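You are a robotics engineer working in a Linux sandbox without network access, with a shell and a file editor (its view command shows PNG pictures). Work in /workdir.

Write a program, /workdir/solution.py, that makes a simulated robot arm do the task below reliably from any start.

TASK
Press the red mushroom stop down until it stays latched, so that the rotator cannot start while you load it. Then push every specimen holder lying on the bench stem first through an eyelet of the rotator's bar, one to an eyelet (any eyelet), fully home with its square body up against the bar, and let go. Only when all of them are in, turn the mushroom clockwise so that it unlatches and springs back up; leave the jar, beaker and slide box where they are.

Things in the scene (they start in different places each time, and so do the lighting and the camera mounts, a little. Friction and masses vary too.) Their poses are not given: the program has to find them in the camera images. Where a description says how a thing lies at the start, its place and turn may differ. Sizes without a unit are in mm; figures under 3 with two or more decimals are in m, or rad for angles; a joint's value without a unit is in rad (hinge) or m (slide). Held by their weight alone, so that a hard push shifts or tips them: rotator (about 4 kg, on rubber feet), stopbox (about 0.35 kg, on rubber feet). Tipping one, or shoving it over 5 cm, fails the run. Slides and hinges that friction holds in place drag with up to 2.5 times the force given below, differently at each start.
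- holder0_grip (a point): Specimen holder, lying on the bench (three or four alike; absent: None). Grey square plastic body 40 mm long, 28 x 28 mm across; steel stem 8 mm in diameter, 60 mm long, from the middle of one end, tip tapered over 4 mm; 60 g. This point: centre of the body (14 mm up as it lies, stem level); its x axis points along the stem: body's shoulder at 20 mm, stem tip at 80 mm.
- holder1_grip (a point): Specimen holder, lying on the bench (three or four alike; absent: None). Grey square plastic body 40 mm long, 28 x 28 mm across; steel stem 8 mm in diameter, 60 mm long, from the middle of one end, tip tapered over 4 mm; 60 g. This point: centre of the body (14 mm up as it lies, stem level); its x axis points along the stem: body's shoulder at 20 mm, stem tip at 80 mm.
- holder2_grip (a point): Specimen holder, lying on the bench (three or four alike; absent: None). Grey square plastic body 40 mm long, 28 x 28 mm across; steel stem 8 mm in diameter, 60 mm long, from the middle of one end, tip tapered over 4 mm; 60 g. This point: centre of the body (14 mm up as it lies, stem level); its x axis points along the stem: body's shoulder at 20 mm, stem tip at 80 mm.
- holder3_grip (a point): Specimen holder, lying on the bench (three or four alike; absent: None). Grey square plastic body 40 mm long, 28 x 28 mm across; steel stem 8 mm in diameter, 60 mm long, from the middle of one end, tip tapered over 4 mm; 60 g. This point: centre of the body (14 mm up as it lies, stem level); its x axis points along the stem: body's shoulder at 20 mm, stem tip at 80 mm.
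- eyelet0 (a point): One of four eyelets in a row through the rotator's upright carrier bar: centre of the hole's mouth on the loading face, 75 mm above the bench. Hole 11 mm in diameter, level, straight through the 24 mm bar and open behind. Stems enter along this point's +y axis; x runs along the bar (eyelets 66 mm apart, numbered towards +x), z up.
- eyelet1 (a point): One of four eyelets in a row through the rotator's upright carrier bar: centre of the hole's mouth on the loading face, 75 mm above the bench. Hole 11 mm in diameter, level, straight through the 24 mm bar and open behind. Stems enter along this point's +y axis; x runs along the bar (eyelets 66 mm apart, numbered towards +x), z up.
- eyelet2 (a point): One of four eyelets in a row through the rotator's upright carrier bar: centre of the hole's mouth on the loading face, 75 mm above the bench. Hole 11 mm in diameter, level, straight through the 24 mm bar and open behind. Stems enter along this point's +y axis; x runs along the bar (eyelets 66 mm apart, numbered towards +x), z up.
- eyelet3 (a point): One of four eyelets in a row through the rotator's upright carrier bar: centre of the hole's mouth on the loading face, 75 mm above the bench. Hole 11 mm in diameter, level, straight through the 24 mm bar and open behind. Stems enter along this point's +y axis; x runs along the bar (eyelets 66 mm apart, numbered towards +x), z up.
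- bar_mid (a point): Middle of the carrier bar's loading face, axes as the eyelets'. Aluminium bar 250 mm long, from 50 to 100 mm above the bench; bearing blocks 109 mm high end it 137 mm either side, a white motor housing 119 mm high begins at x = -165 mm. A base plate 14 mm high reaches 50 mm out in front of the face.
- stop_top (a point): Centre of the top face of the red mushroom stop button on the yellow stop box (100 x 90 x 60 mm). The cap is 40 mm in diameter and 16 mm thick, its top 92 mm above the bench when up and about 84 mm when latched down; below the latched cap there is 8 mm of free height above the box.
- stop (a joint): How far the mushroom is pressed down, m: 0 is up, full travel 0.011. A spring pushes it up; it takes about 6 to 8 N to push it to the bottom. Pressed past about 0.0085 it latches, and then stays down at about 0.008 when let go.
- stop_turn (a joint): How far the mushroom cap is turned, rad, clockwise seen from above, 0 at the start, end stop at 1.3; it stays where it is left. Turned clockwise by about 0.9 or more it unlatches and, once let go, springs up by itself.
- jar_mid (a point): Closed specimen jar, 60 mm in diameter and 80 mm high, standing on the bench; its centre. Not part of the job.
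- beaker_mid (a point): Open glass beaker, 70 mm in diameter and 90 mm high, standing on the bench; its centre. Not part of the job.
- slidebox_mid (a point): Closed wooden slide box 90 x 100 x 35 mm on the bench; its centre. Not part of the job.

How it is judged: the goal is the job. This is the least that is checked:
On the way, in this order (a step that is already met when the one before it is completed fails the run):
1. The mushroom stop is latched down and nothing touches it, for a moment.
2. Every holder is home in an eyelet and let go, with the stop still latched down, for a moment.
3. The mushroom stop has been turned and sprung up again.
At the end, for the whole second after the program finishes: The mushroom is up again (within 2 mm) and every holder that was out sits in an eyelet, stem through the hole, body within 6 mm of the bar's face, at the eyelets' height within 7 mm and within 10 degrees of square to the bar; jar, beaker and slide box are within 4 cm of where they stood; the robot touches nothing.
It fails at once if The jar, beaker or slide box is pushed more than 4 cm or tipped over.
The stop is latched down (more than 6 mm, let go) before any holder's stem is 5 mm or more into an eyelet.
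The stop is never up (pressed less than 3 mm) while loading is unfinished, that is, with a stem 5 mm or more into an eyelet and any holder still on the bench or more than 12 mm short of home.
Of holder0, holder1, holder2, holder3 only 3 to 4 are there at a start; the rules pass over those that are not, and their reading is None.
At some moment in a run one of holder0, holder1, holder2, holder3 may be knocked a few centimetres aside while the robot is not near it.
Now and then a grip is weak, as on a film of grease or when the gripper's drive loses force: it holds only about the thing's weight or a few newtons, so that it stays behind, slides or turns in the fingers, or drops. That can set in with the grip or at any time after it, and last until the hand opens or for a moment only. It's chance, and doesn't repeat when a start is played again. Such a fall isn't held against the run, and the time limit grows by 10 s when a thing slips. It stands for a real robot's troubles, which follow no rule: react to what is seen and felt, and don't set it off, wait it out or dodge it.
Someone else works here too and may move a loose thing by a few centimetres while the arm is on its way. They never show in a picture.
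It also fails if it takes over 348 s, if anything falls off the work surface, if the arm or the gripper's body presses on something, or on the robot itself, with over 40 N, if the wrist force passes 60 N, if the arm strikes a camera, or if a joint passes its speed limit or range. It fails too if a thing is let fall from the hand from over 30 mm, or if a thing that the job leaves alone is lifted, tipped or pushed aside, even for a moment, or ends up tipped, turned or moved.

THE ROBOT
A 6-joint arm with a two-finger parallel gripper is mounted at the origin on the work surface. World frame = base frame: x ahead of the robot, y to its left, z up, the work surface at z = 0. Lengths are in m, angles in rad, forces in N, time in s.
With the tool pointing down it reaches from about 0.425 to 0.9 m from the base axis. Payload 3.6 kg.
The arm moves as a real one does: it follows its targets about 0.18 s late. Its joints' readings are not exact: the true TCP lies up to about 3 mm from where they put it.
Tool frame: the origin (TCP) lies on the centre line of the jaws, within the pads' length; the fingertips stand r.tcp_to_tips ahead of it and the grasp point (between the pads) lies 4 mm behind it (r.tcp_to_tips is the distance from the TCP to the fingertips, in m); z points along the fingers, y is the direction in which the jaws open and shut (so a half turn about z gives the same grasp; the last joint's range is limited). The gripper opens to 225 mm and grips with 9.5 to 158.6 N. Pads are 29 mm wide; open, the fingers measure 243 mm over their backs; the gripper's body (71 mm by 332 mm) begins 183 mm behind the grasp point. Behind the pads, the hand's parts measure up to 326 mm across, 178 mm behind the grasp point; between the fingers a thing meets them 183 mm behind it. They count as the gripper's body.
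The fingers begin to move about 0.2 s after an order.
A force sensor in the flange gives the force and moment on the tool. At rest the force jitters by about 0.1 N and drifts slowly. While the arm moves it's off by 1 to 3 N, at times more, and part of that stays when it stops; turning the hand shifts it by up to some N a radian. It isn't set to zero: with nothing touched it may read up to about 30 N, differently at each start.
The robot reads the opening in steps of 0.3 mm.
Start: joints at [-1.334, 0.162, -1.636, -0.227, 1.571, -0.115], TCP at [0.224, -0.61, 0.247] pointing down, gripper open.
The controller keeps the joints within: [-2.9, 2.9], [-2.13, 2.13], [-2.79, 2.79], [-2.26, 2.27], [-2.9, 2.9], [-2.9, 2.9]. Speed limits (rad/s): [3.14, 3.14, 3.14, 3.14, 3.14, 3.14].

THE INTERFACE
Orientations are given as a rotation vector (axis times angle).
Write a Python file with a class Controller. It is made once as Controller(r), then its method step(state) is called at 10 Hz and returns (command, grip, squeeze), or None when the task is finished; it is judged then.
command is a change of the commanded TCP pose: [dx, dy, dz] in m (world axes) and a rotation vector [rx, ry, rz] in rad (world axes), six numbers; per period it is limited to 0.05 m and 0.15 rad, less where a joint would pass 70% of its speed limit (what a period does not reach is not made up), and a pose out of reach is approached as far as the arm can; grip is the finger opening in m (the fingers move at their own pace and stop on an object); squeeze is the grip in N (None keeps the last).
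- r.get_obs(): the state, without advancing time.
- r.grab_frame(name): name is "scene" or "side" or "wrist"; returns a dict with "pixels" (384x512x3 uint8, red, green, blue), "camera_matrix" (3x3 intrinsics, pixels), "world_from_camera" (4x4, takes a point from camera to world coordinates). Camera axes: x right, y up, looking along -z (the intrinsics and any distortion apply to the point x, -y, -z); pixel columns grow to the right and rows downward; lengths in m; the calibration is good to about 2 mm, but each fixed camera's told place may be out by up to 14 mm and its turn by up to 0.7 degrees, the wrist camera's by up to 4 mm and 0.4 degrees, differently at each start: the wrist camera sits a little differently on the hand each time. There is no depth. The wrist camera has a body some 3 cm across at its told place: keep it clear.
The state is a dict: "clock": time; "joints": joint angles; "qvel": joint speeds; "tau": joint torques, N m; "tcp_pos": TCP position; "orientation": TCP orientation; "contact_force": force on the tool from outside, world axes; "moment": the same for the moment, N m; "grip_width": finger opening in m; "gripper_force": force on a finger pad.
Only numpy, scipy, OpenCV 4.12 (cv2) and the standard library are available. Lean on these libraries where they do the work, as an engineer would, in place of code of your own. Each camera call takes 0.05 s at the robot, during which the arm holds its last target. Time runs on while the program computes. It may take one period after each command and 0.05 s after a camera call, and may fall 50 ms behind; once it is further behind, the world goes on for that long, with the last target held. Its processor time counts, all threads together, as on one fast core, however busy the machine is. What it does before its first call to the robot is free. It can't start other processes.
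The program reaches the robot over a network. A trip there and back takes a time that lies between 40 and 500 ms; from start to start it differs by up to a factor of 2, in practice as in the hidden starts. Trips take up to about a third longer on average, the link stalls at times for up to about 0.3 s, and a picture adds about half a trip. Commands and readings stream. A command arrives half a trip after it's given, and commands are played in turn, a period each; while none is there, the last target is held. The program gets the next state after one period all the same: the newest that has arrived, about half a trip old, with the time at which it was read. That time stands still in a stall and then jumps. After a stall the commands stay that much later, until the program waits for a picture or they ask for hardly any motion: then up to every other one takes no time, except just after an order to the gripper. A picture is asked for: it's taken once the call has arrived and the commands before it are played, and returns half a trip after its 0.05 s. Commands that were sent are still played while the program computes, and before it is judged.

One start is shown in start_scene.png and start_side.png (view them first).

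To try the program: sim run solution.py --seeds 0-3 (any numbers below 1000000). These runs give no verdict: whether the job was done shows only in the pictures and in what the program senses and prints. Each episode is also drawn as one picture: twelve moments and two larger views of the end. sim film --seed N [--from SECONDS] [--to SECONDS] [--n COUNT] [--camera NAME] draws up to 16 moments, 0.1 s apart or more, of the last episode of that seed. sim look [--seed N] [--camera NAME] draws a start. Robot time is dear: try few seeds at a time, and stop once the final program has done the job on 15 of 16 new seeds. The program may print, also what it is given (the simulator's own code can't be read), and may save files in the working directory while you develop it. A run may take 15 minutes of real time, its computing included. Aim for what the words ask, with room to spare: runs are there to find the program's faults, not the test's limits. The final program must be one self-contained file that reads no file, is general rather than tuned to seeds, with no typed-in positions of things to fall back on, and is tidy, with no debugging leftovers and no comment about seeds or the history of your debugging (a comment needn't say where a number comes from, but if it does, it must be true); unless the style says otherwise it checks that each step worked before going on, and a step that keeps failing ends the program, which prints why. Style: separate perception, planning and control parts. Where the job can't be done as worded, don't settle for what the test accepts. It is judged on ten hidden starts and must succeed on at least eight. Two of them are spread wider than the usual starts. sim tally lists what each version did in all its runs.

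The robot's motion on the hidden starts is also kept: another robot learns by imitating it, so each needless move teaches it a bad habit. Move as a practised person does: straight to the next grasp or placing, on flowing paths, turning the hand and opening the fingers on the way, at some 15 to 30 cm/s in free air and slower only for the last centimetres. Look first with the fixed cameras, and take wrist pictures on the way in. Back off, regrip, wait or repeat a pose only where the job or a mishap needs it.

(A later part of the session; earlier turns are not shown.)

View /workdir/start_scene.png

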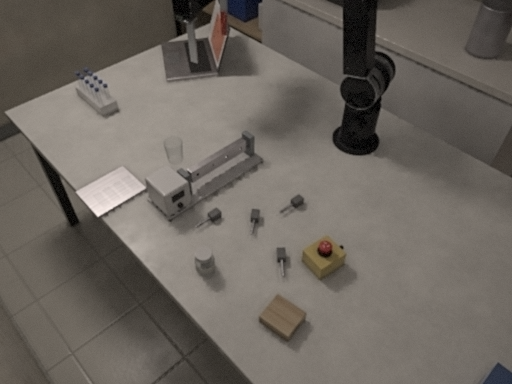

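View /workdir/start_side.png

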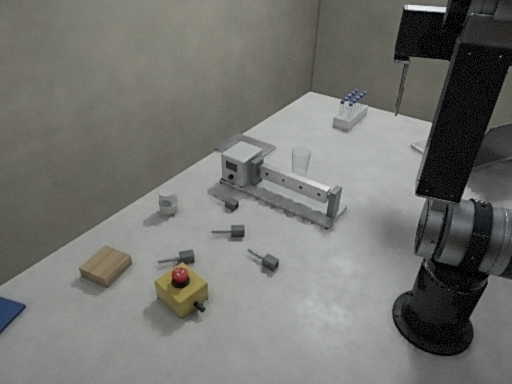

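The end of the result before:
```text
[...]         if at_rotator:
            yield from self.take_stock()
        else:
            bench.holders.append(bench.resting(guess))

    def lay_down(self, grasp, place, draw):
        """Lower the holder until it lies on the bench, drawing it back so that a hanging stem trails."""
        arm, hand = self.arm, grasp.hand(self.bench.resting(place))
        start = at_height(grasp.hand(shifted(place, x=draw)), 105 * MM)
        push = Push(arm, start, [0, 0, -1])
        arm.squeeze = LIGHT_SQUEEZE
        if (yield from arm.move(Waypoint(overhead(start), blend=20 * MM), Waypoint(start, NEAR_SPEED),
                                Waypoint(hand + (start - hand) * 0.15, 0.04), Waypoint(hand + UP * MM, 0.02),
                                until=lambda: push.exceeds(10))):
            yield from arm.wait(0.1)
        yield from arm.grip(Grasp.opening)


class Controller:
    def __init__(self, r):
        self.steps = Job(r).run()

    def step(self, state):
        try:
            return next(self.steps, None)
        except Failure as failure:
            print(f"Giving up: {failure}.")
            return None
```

```bash
cd /workdir; sim film --seed 509 --from 22.4 --to 26.2 --n 16 --camera wrist; sim film --seed 509 --from 24.4 --to 26 --n 9 --camera scene; sim film --seed 515 --from 24.2 --to 26 --n 16 --camera wrist
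```

```text
picture: /workdir/pics/part_11_509.png
picture: /workdir/pics/part_12_509.png
picture: /workdir/pics/part_13_515.png
```

View /workdir/pics/part_11_509.png

View /workdir/pics/part_12_509.png

View /workdir/pics/part_13_515.png

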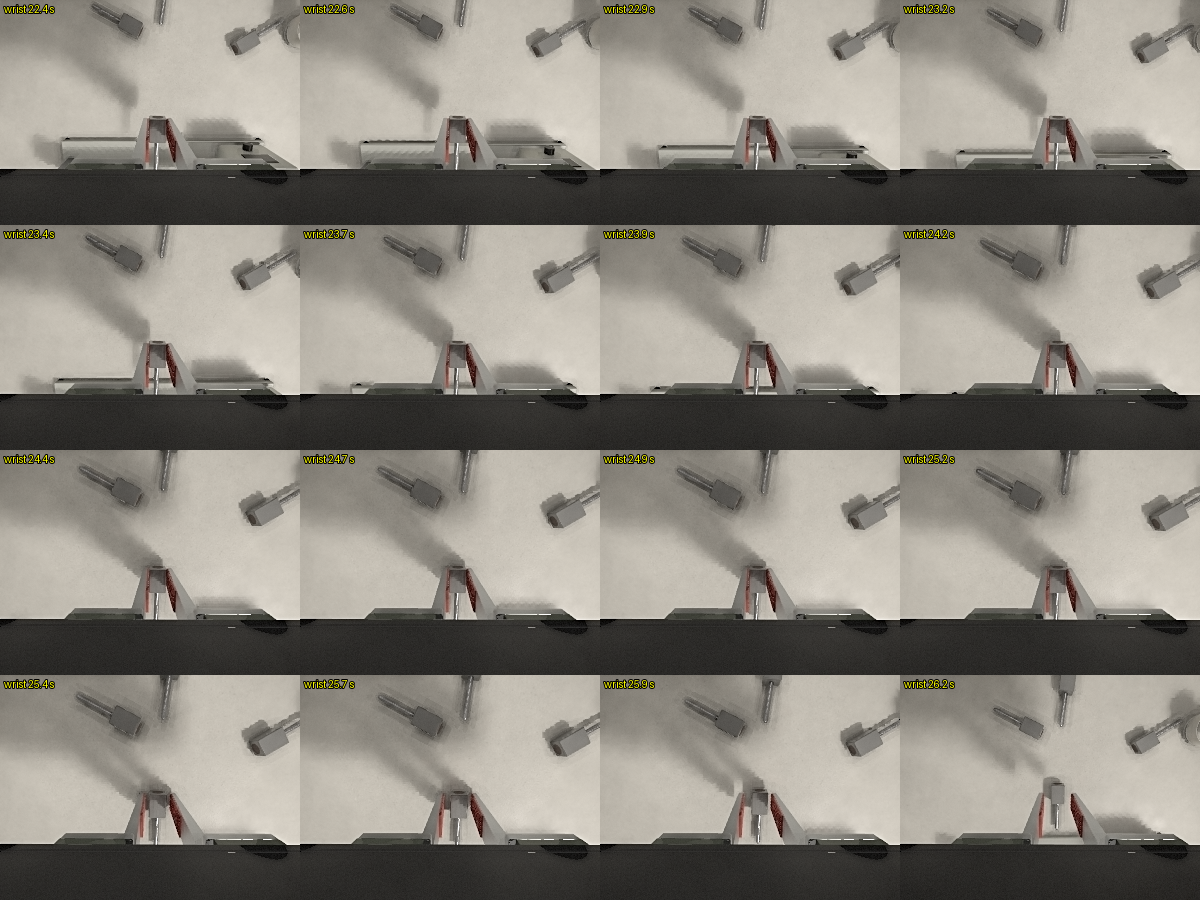

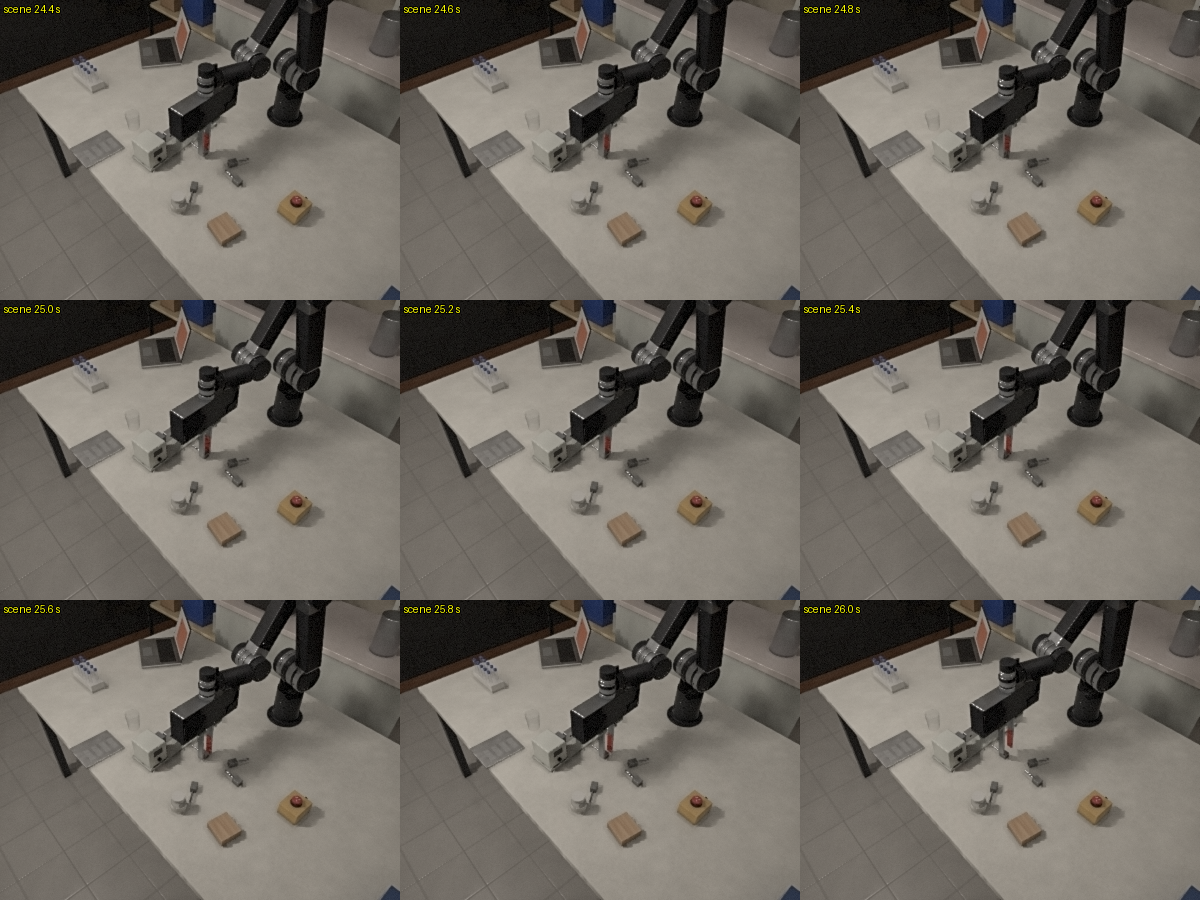

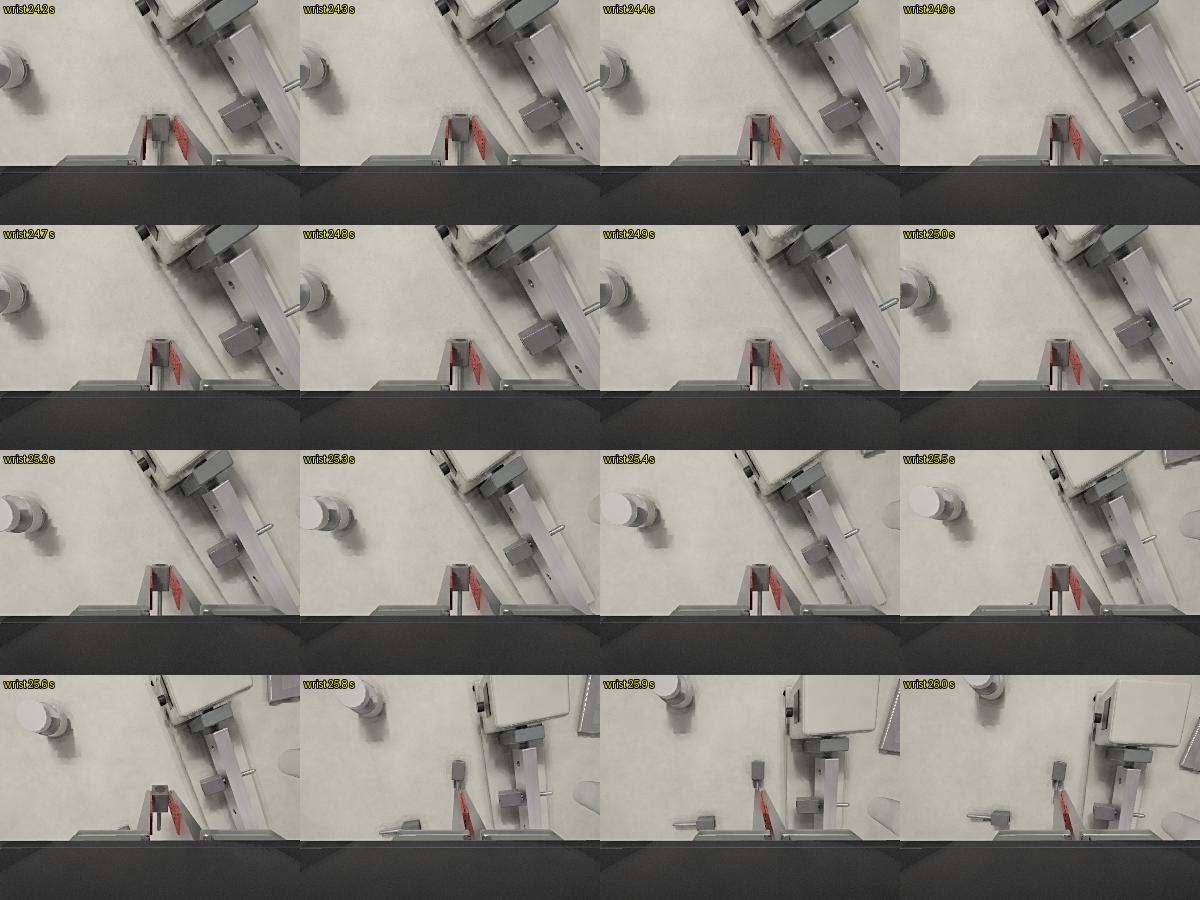

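```bash
cd /workdir; sim film --seed 512 --from 54 --to 72 --n 16 --camera wrist; sim film --seed 508 --from 10 --to 60 --n 16 --camera wrist; sim film --seed 515 --from 25.1 --to 25.9 --n 9 --camera side; ls -t /tmp/bash_jobs.*/ | head -20; grep -l "seed 512\|seed 508" /tmp/bash_jobs.*/*/stdout | xargs tail -n 60
```

```text
picture: /workdir/pics/part_14_512.png
picture: /workdir/pics/part_15_508.png
picture: /workdir/pics/part_16_515.png
f56a03ca1a92
```

View /workdir/pics/part_14_512.png

View /workdir/pics/part_15_508.png

View /workdir/pics/part_16_515.png

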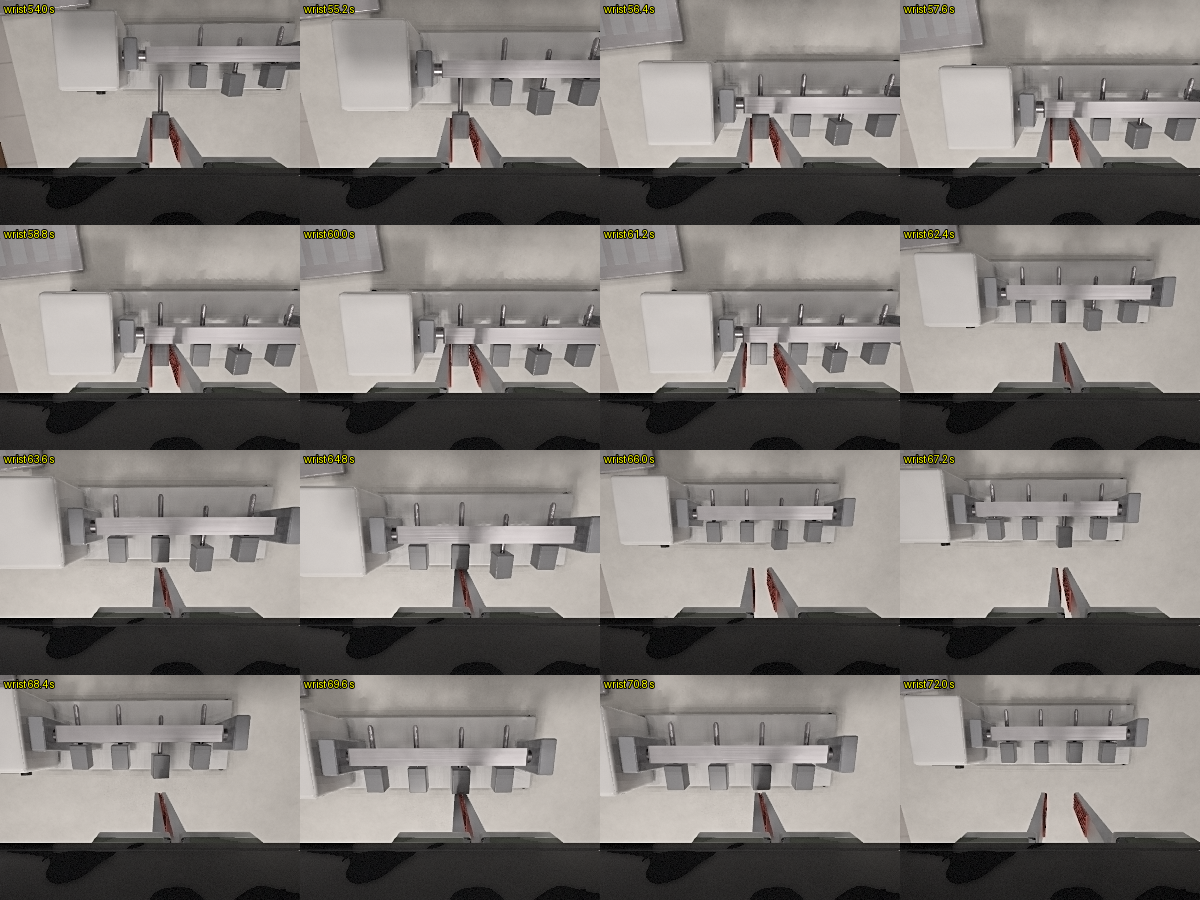

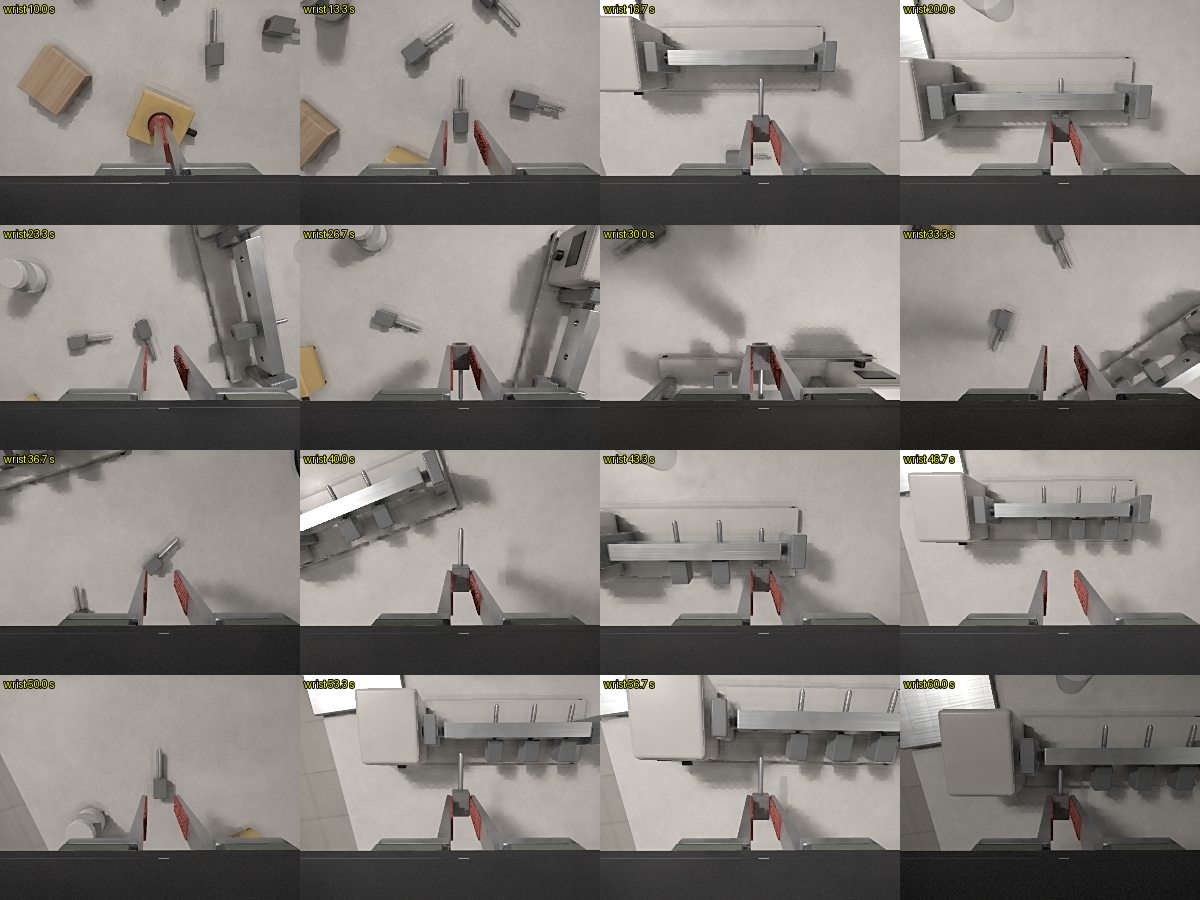

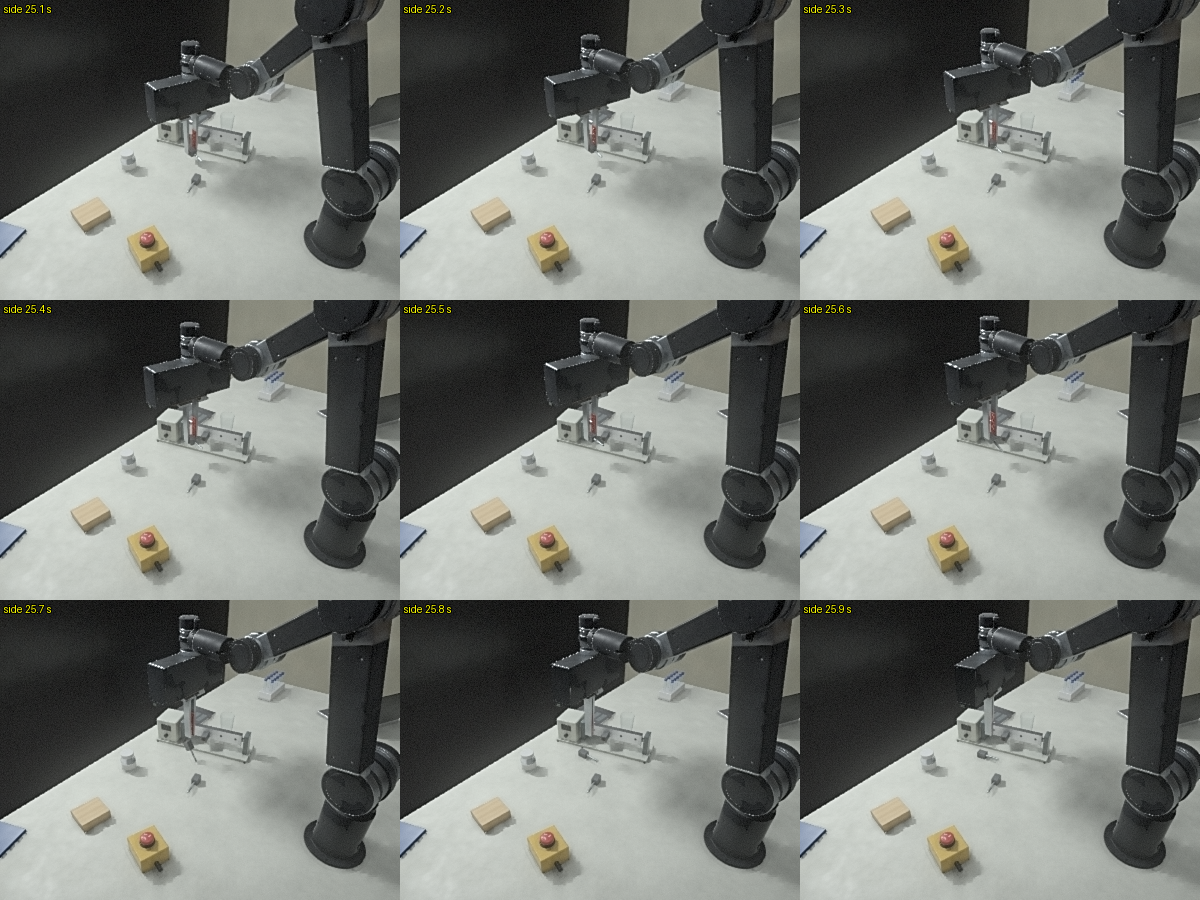

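```bash
cd /workdir; ls dev data | head -80; ls -t *.txt *.log 2>/dev/null; grep -rl "slipped out" /tmp/bash_jobs.*/*/stdout /tmp/*.txt /tmp/*.log 2>/dev/null; sim film --seed 502 --from 12 --to 57 --n 16 --camera wrist; sim film --seed 503 --from 12 --to 72 --n 16 --camera wrist
```

```bash
cd /workdir; grep -n "def check_seated" -B2 -A40 solution.py; grep -n "def short_eyelets" -A10 solution.py; grep -n "def measure_shortfall\|def read_eyelet\|def .*seat" solution.py
```

```text
data:
p0_1799216837626.pkl
p1_1799217241814.pkl
p3_1799218730794.pkl
p3_1799218736761.pkl
p3_1799218738393.pkl
run1.pkl
run100.pkl
run101.pkl
run102.pkl
run103.pkl
run104.pkl
run105.pkl
run106.pkl
run107.pkl
run13.pkl
run2.pkl
run202.pkl
run203.pkl
run3.pkl
run301.pkl
run303.pkl
run4.pkl
run400.pkl
run406.pkl
run407.pkl
run5.pkl
run6.pkl
run900.pkl
run901.pkl
s0.pkl
s1.pkl
s10.pkl
s11.pkl
s12.pkl
s13.pkl
s14.pkl
s15.pkl
s16.pkl
s17.pkl
s18.pkl
s19.pkl
s2.pkl
s20.pkl
s21.pkl
s22.pkl
s23.pkl
s3.pkl
s4.pkl
s5.pkl
s6.pkl
s7.pkl
s8.pkl
s9.pkl

dev:
a1.py
a10.py
a11.py
a12.py
a2.py
a3.py
a4.py
a5.py
a6.py
a7.py
a8.py
a9.py
b1.py
b2.py
b3.py
b4.py
b5.py
c1.py
c10.py
c11.py
c12.py
c13.py
c14.py
c2.py
picture: /workdir/pics/part_17_502.png
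picture: /workdir/pics/part_18_503.png
```

```text
896-            self.rotator = shifted(pose, x=-0.6 * along) if abs(along) < 4 * MM else pose
897-
898:    def check_seated(self, view):
899-        """Note any loaded holder that has come out, partly or wholly; returns the eyelets seen filled."""
900-        seen = seated_holders(view, self.rotator)
901-        around_tip = [STEM_TIP, 0, 0] + CIRCLE * 18 * MM
902-        for eyelet in self.shortfalls:
903-            if eyelet in seen:
904-                self.shortfalls[eyelet] = seen[eyelet]
905-            elif view.sees(view.project(to_world(seat_pose(self.rotator, eyelet), around_tip))).all():
906-                self.doubt = True
907-        return seen.keys()
908-
909-    def looks_loaded(self):
910-        """Whether the fixed cameras show the holders in line in their eyelets, and none left over."""
911-        scene, = self.cameras.fixed(["scene"])
912-        return tips_in_line(scene, self.rotator, self.shortfalls) and (
913-            len(self.shortfalls) == len(EYELET_X)
914-            or not self.holders_from_afar([scene] + self.cameras.fixed(["side"]), FAR_LIKELY))
915-
916-
917-# ======================================================================================
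918-# Planning
919-# ======================================================================================
920-
921-PERIOD = 0.1
922-FREE_SPEED, NEAR_SPEED, YAW_RATE = 0.28, 0.16, 1.25
923-ACCELERATION, CORNER_ACCELERATION = 0.6, 1.2
924-TRAVEL_HEIGHT = 135 * MM  # of the TCP: a held holder clears everything on the bench
925-GRASP_RISE = 1 * MM       # of the TCP above the centre of a body
926-WRIST_RANGE = 2.75        # of the last joint, with a margin
927-DROOP_NOISE = 0.018       # rad by which a level stem can seem to droop
928-BACKWARD_COST = 3.2       # rad of turning that it is worth to have the camera on the stem's side
929-
930-
931-@dataclass
932-class Waypoint:
933-    pose: np.ndarray
934-    speed: float = FREE_SPEED  # on the way to it
935-    blend: float = 0.0         # the corner is rounded from this far before it
936-
937-
938-def plan_path(start, waypoints):
804:    def short_eyelets(self):
805-        return [eyelet for eyelet, shortfall in self.shortfalls.items()
806-                if shortfall > (4.2 if eyelet in self.nudged else 2.8) * MM]
807-
808-    def loaded(self):
809-        return (not self.doubt and not self.short_eyelets() and len(self.shortfalls) >= self.count
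810-                and (not self.holders or len(self.shortfalls) == len(EYELET_X)))
811-
812-    def hide_fixtures(self, view):
813-        for pose, box in self.fixtures():
814-            view.hide(to_world(pose, corners(box + [[-5 * MM], [5 * MM]])))
125:def seat_pose(rotator, eyelet):
582:def seated_cues(eye):
596:def measure_shortfall(view, seat):
610:def seated_holders(view, rotator):
898:    def check_seated(self, view):
1026:def choose_side(holder, seat, hand_yaw):
1051:def assign_eyelets(holders, seats):
1512:    def reseat(self, eyelet):
```

View /workdir/pics/part_17_502.png

View /workdir/pics/part_18_503.png

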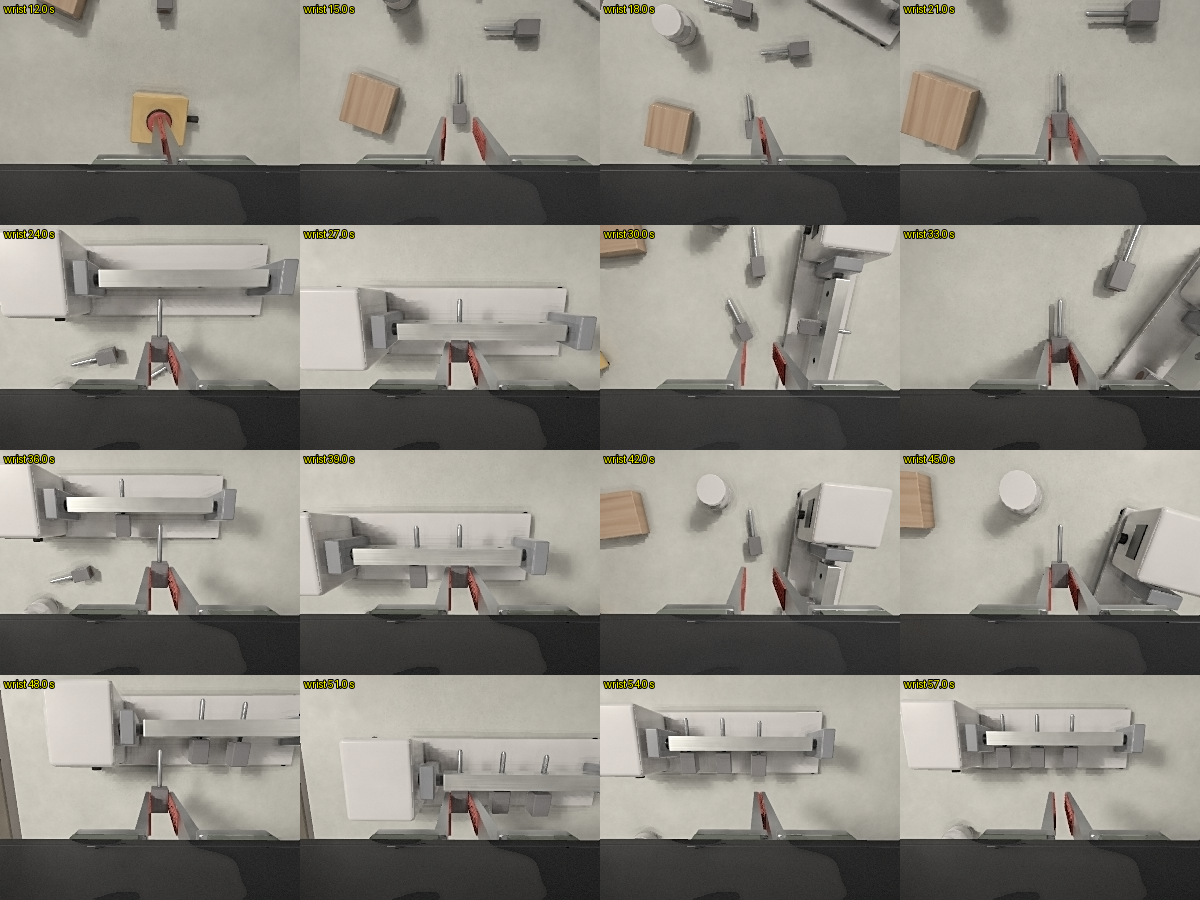

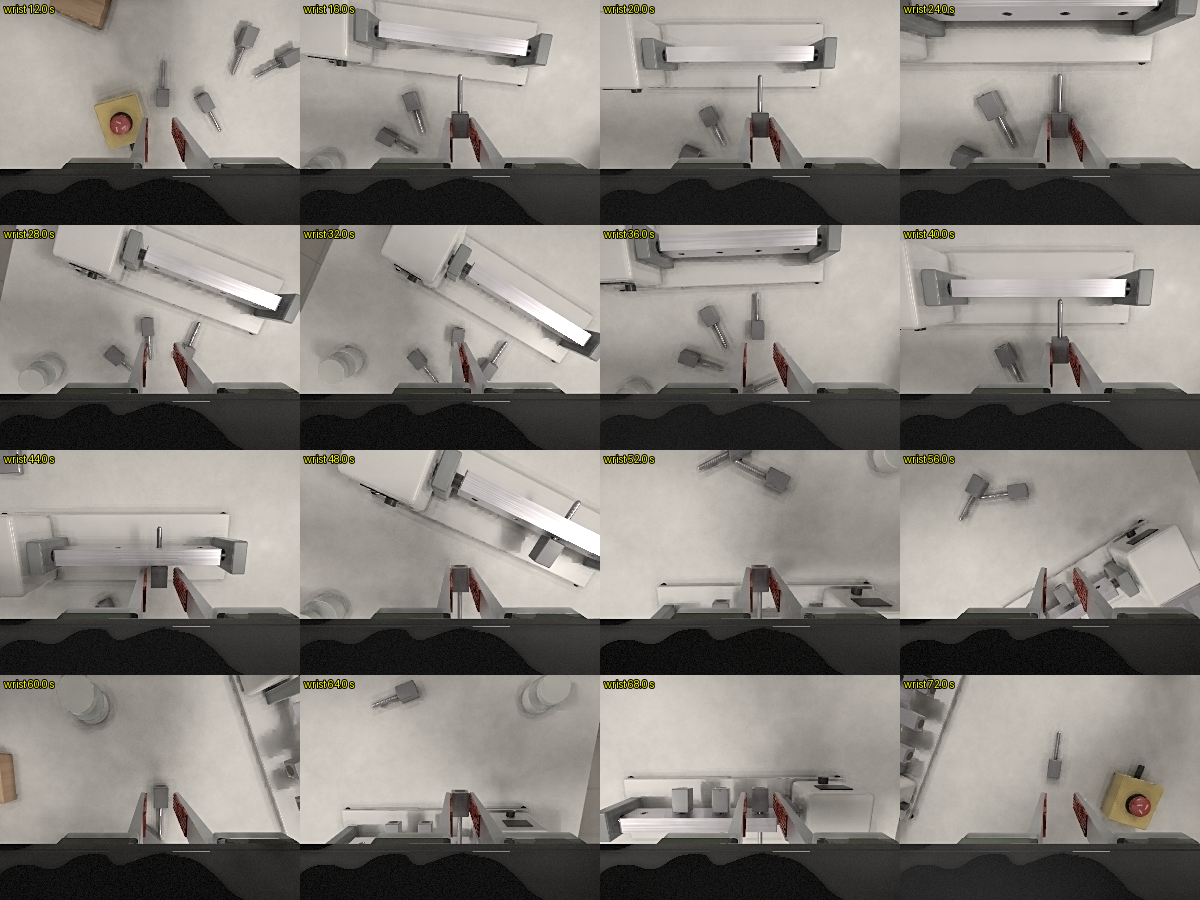

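```bash
cd /workdir; a=$(sim film --seed 502 --from 16.2 --to 17.6 --n 8 --camera wrist | awk '{print $2}'); b=$(sim film --seed 503 --from 29.8 --to 31.6 --n 8 --camera wrist| awk '{print $2}'); python3 -c "
import cv2,numpy as np
a,b=cv2.imread('$a'),cv2.imread('$b')
cv2.imwrite('m.png',cv2.resize(np.hstack([a,b]),None,fx=.75,fy=.75,interpolation=cv2.INTER_AREA))"; md5sum solution.py; grep -nE "^(import|from) |open\(|seed" solution.py
```

View /workdir/m.png

```text
b052ebe4e9090173e5ab3b886234f22e  solution.py
9:from dataclasses import dataclass, replace
10:from functools import cached_property
11:from itertools import product
13:import cv2
14:import numpy as np
15:from scipy.ndimage import gaussian_filter1d, maximum_filter
16:from scipy.optimize import least_squares, linear_sum_assignment
17:from scipy.spatial.transform import Rotation
```

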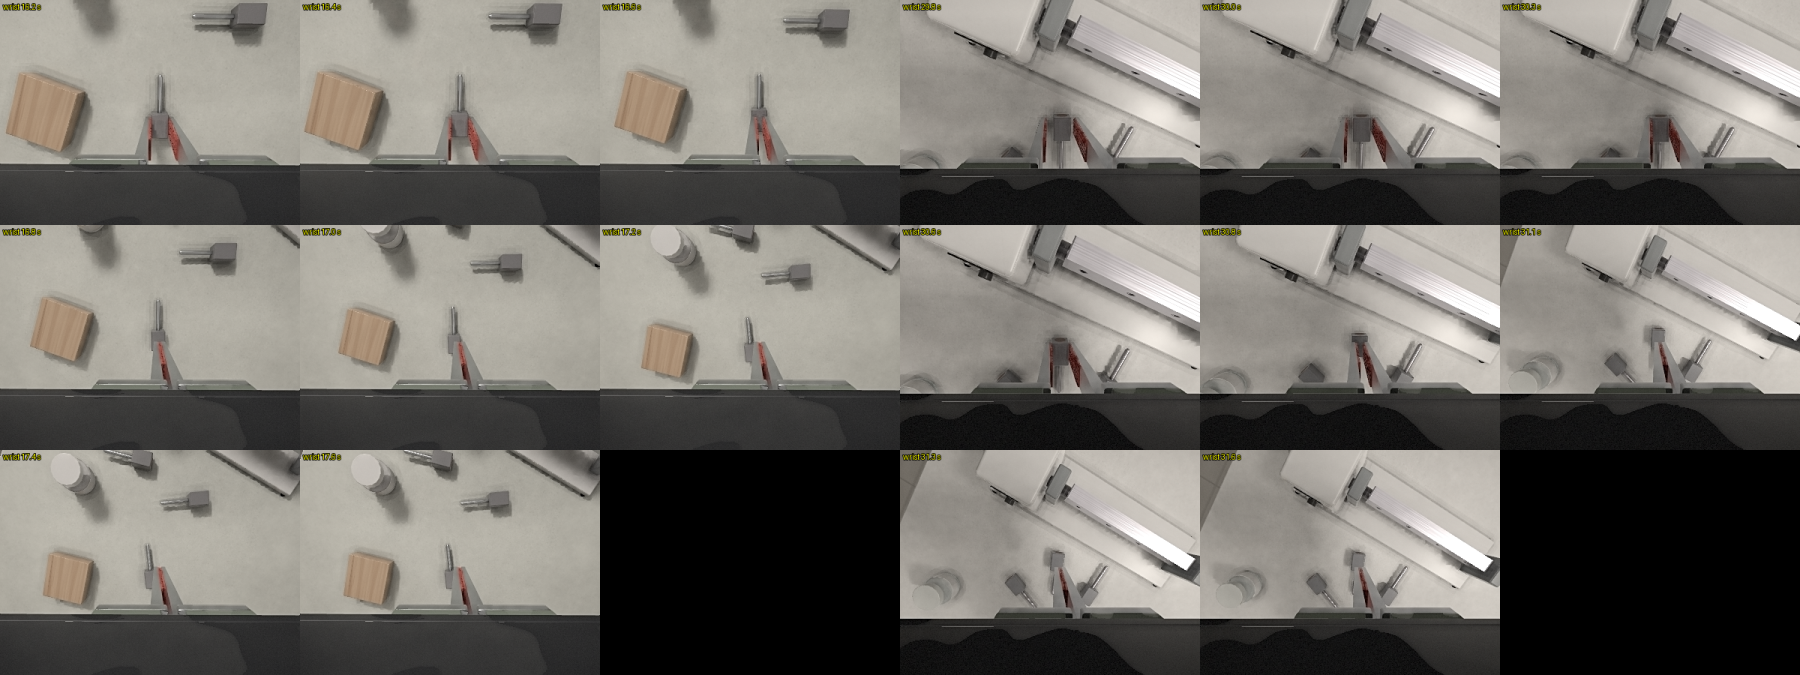

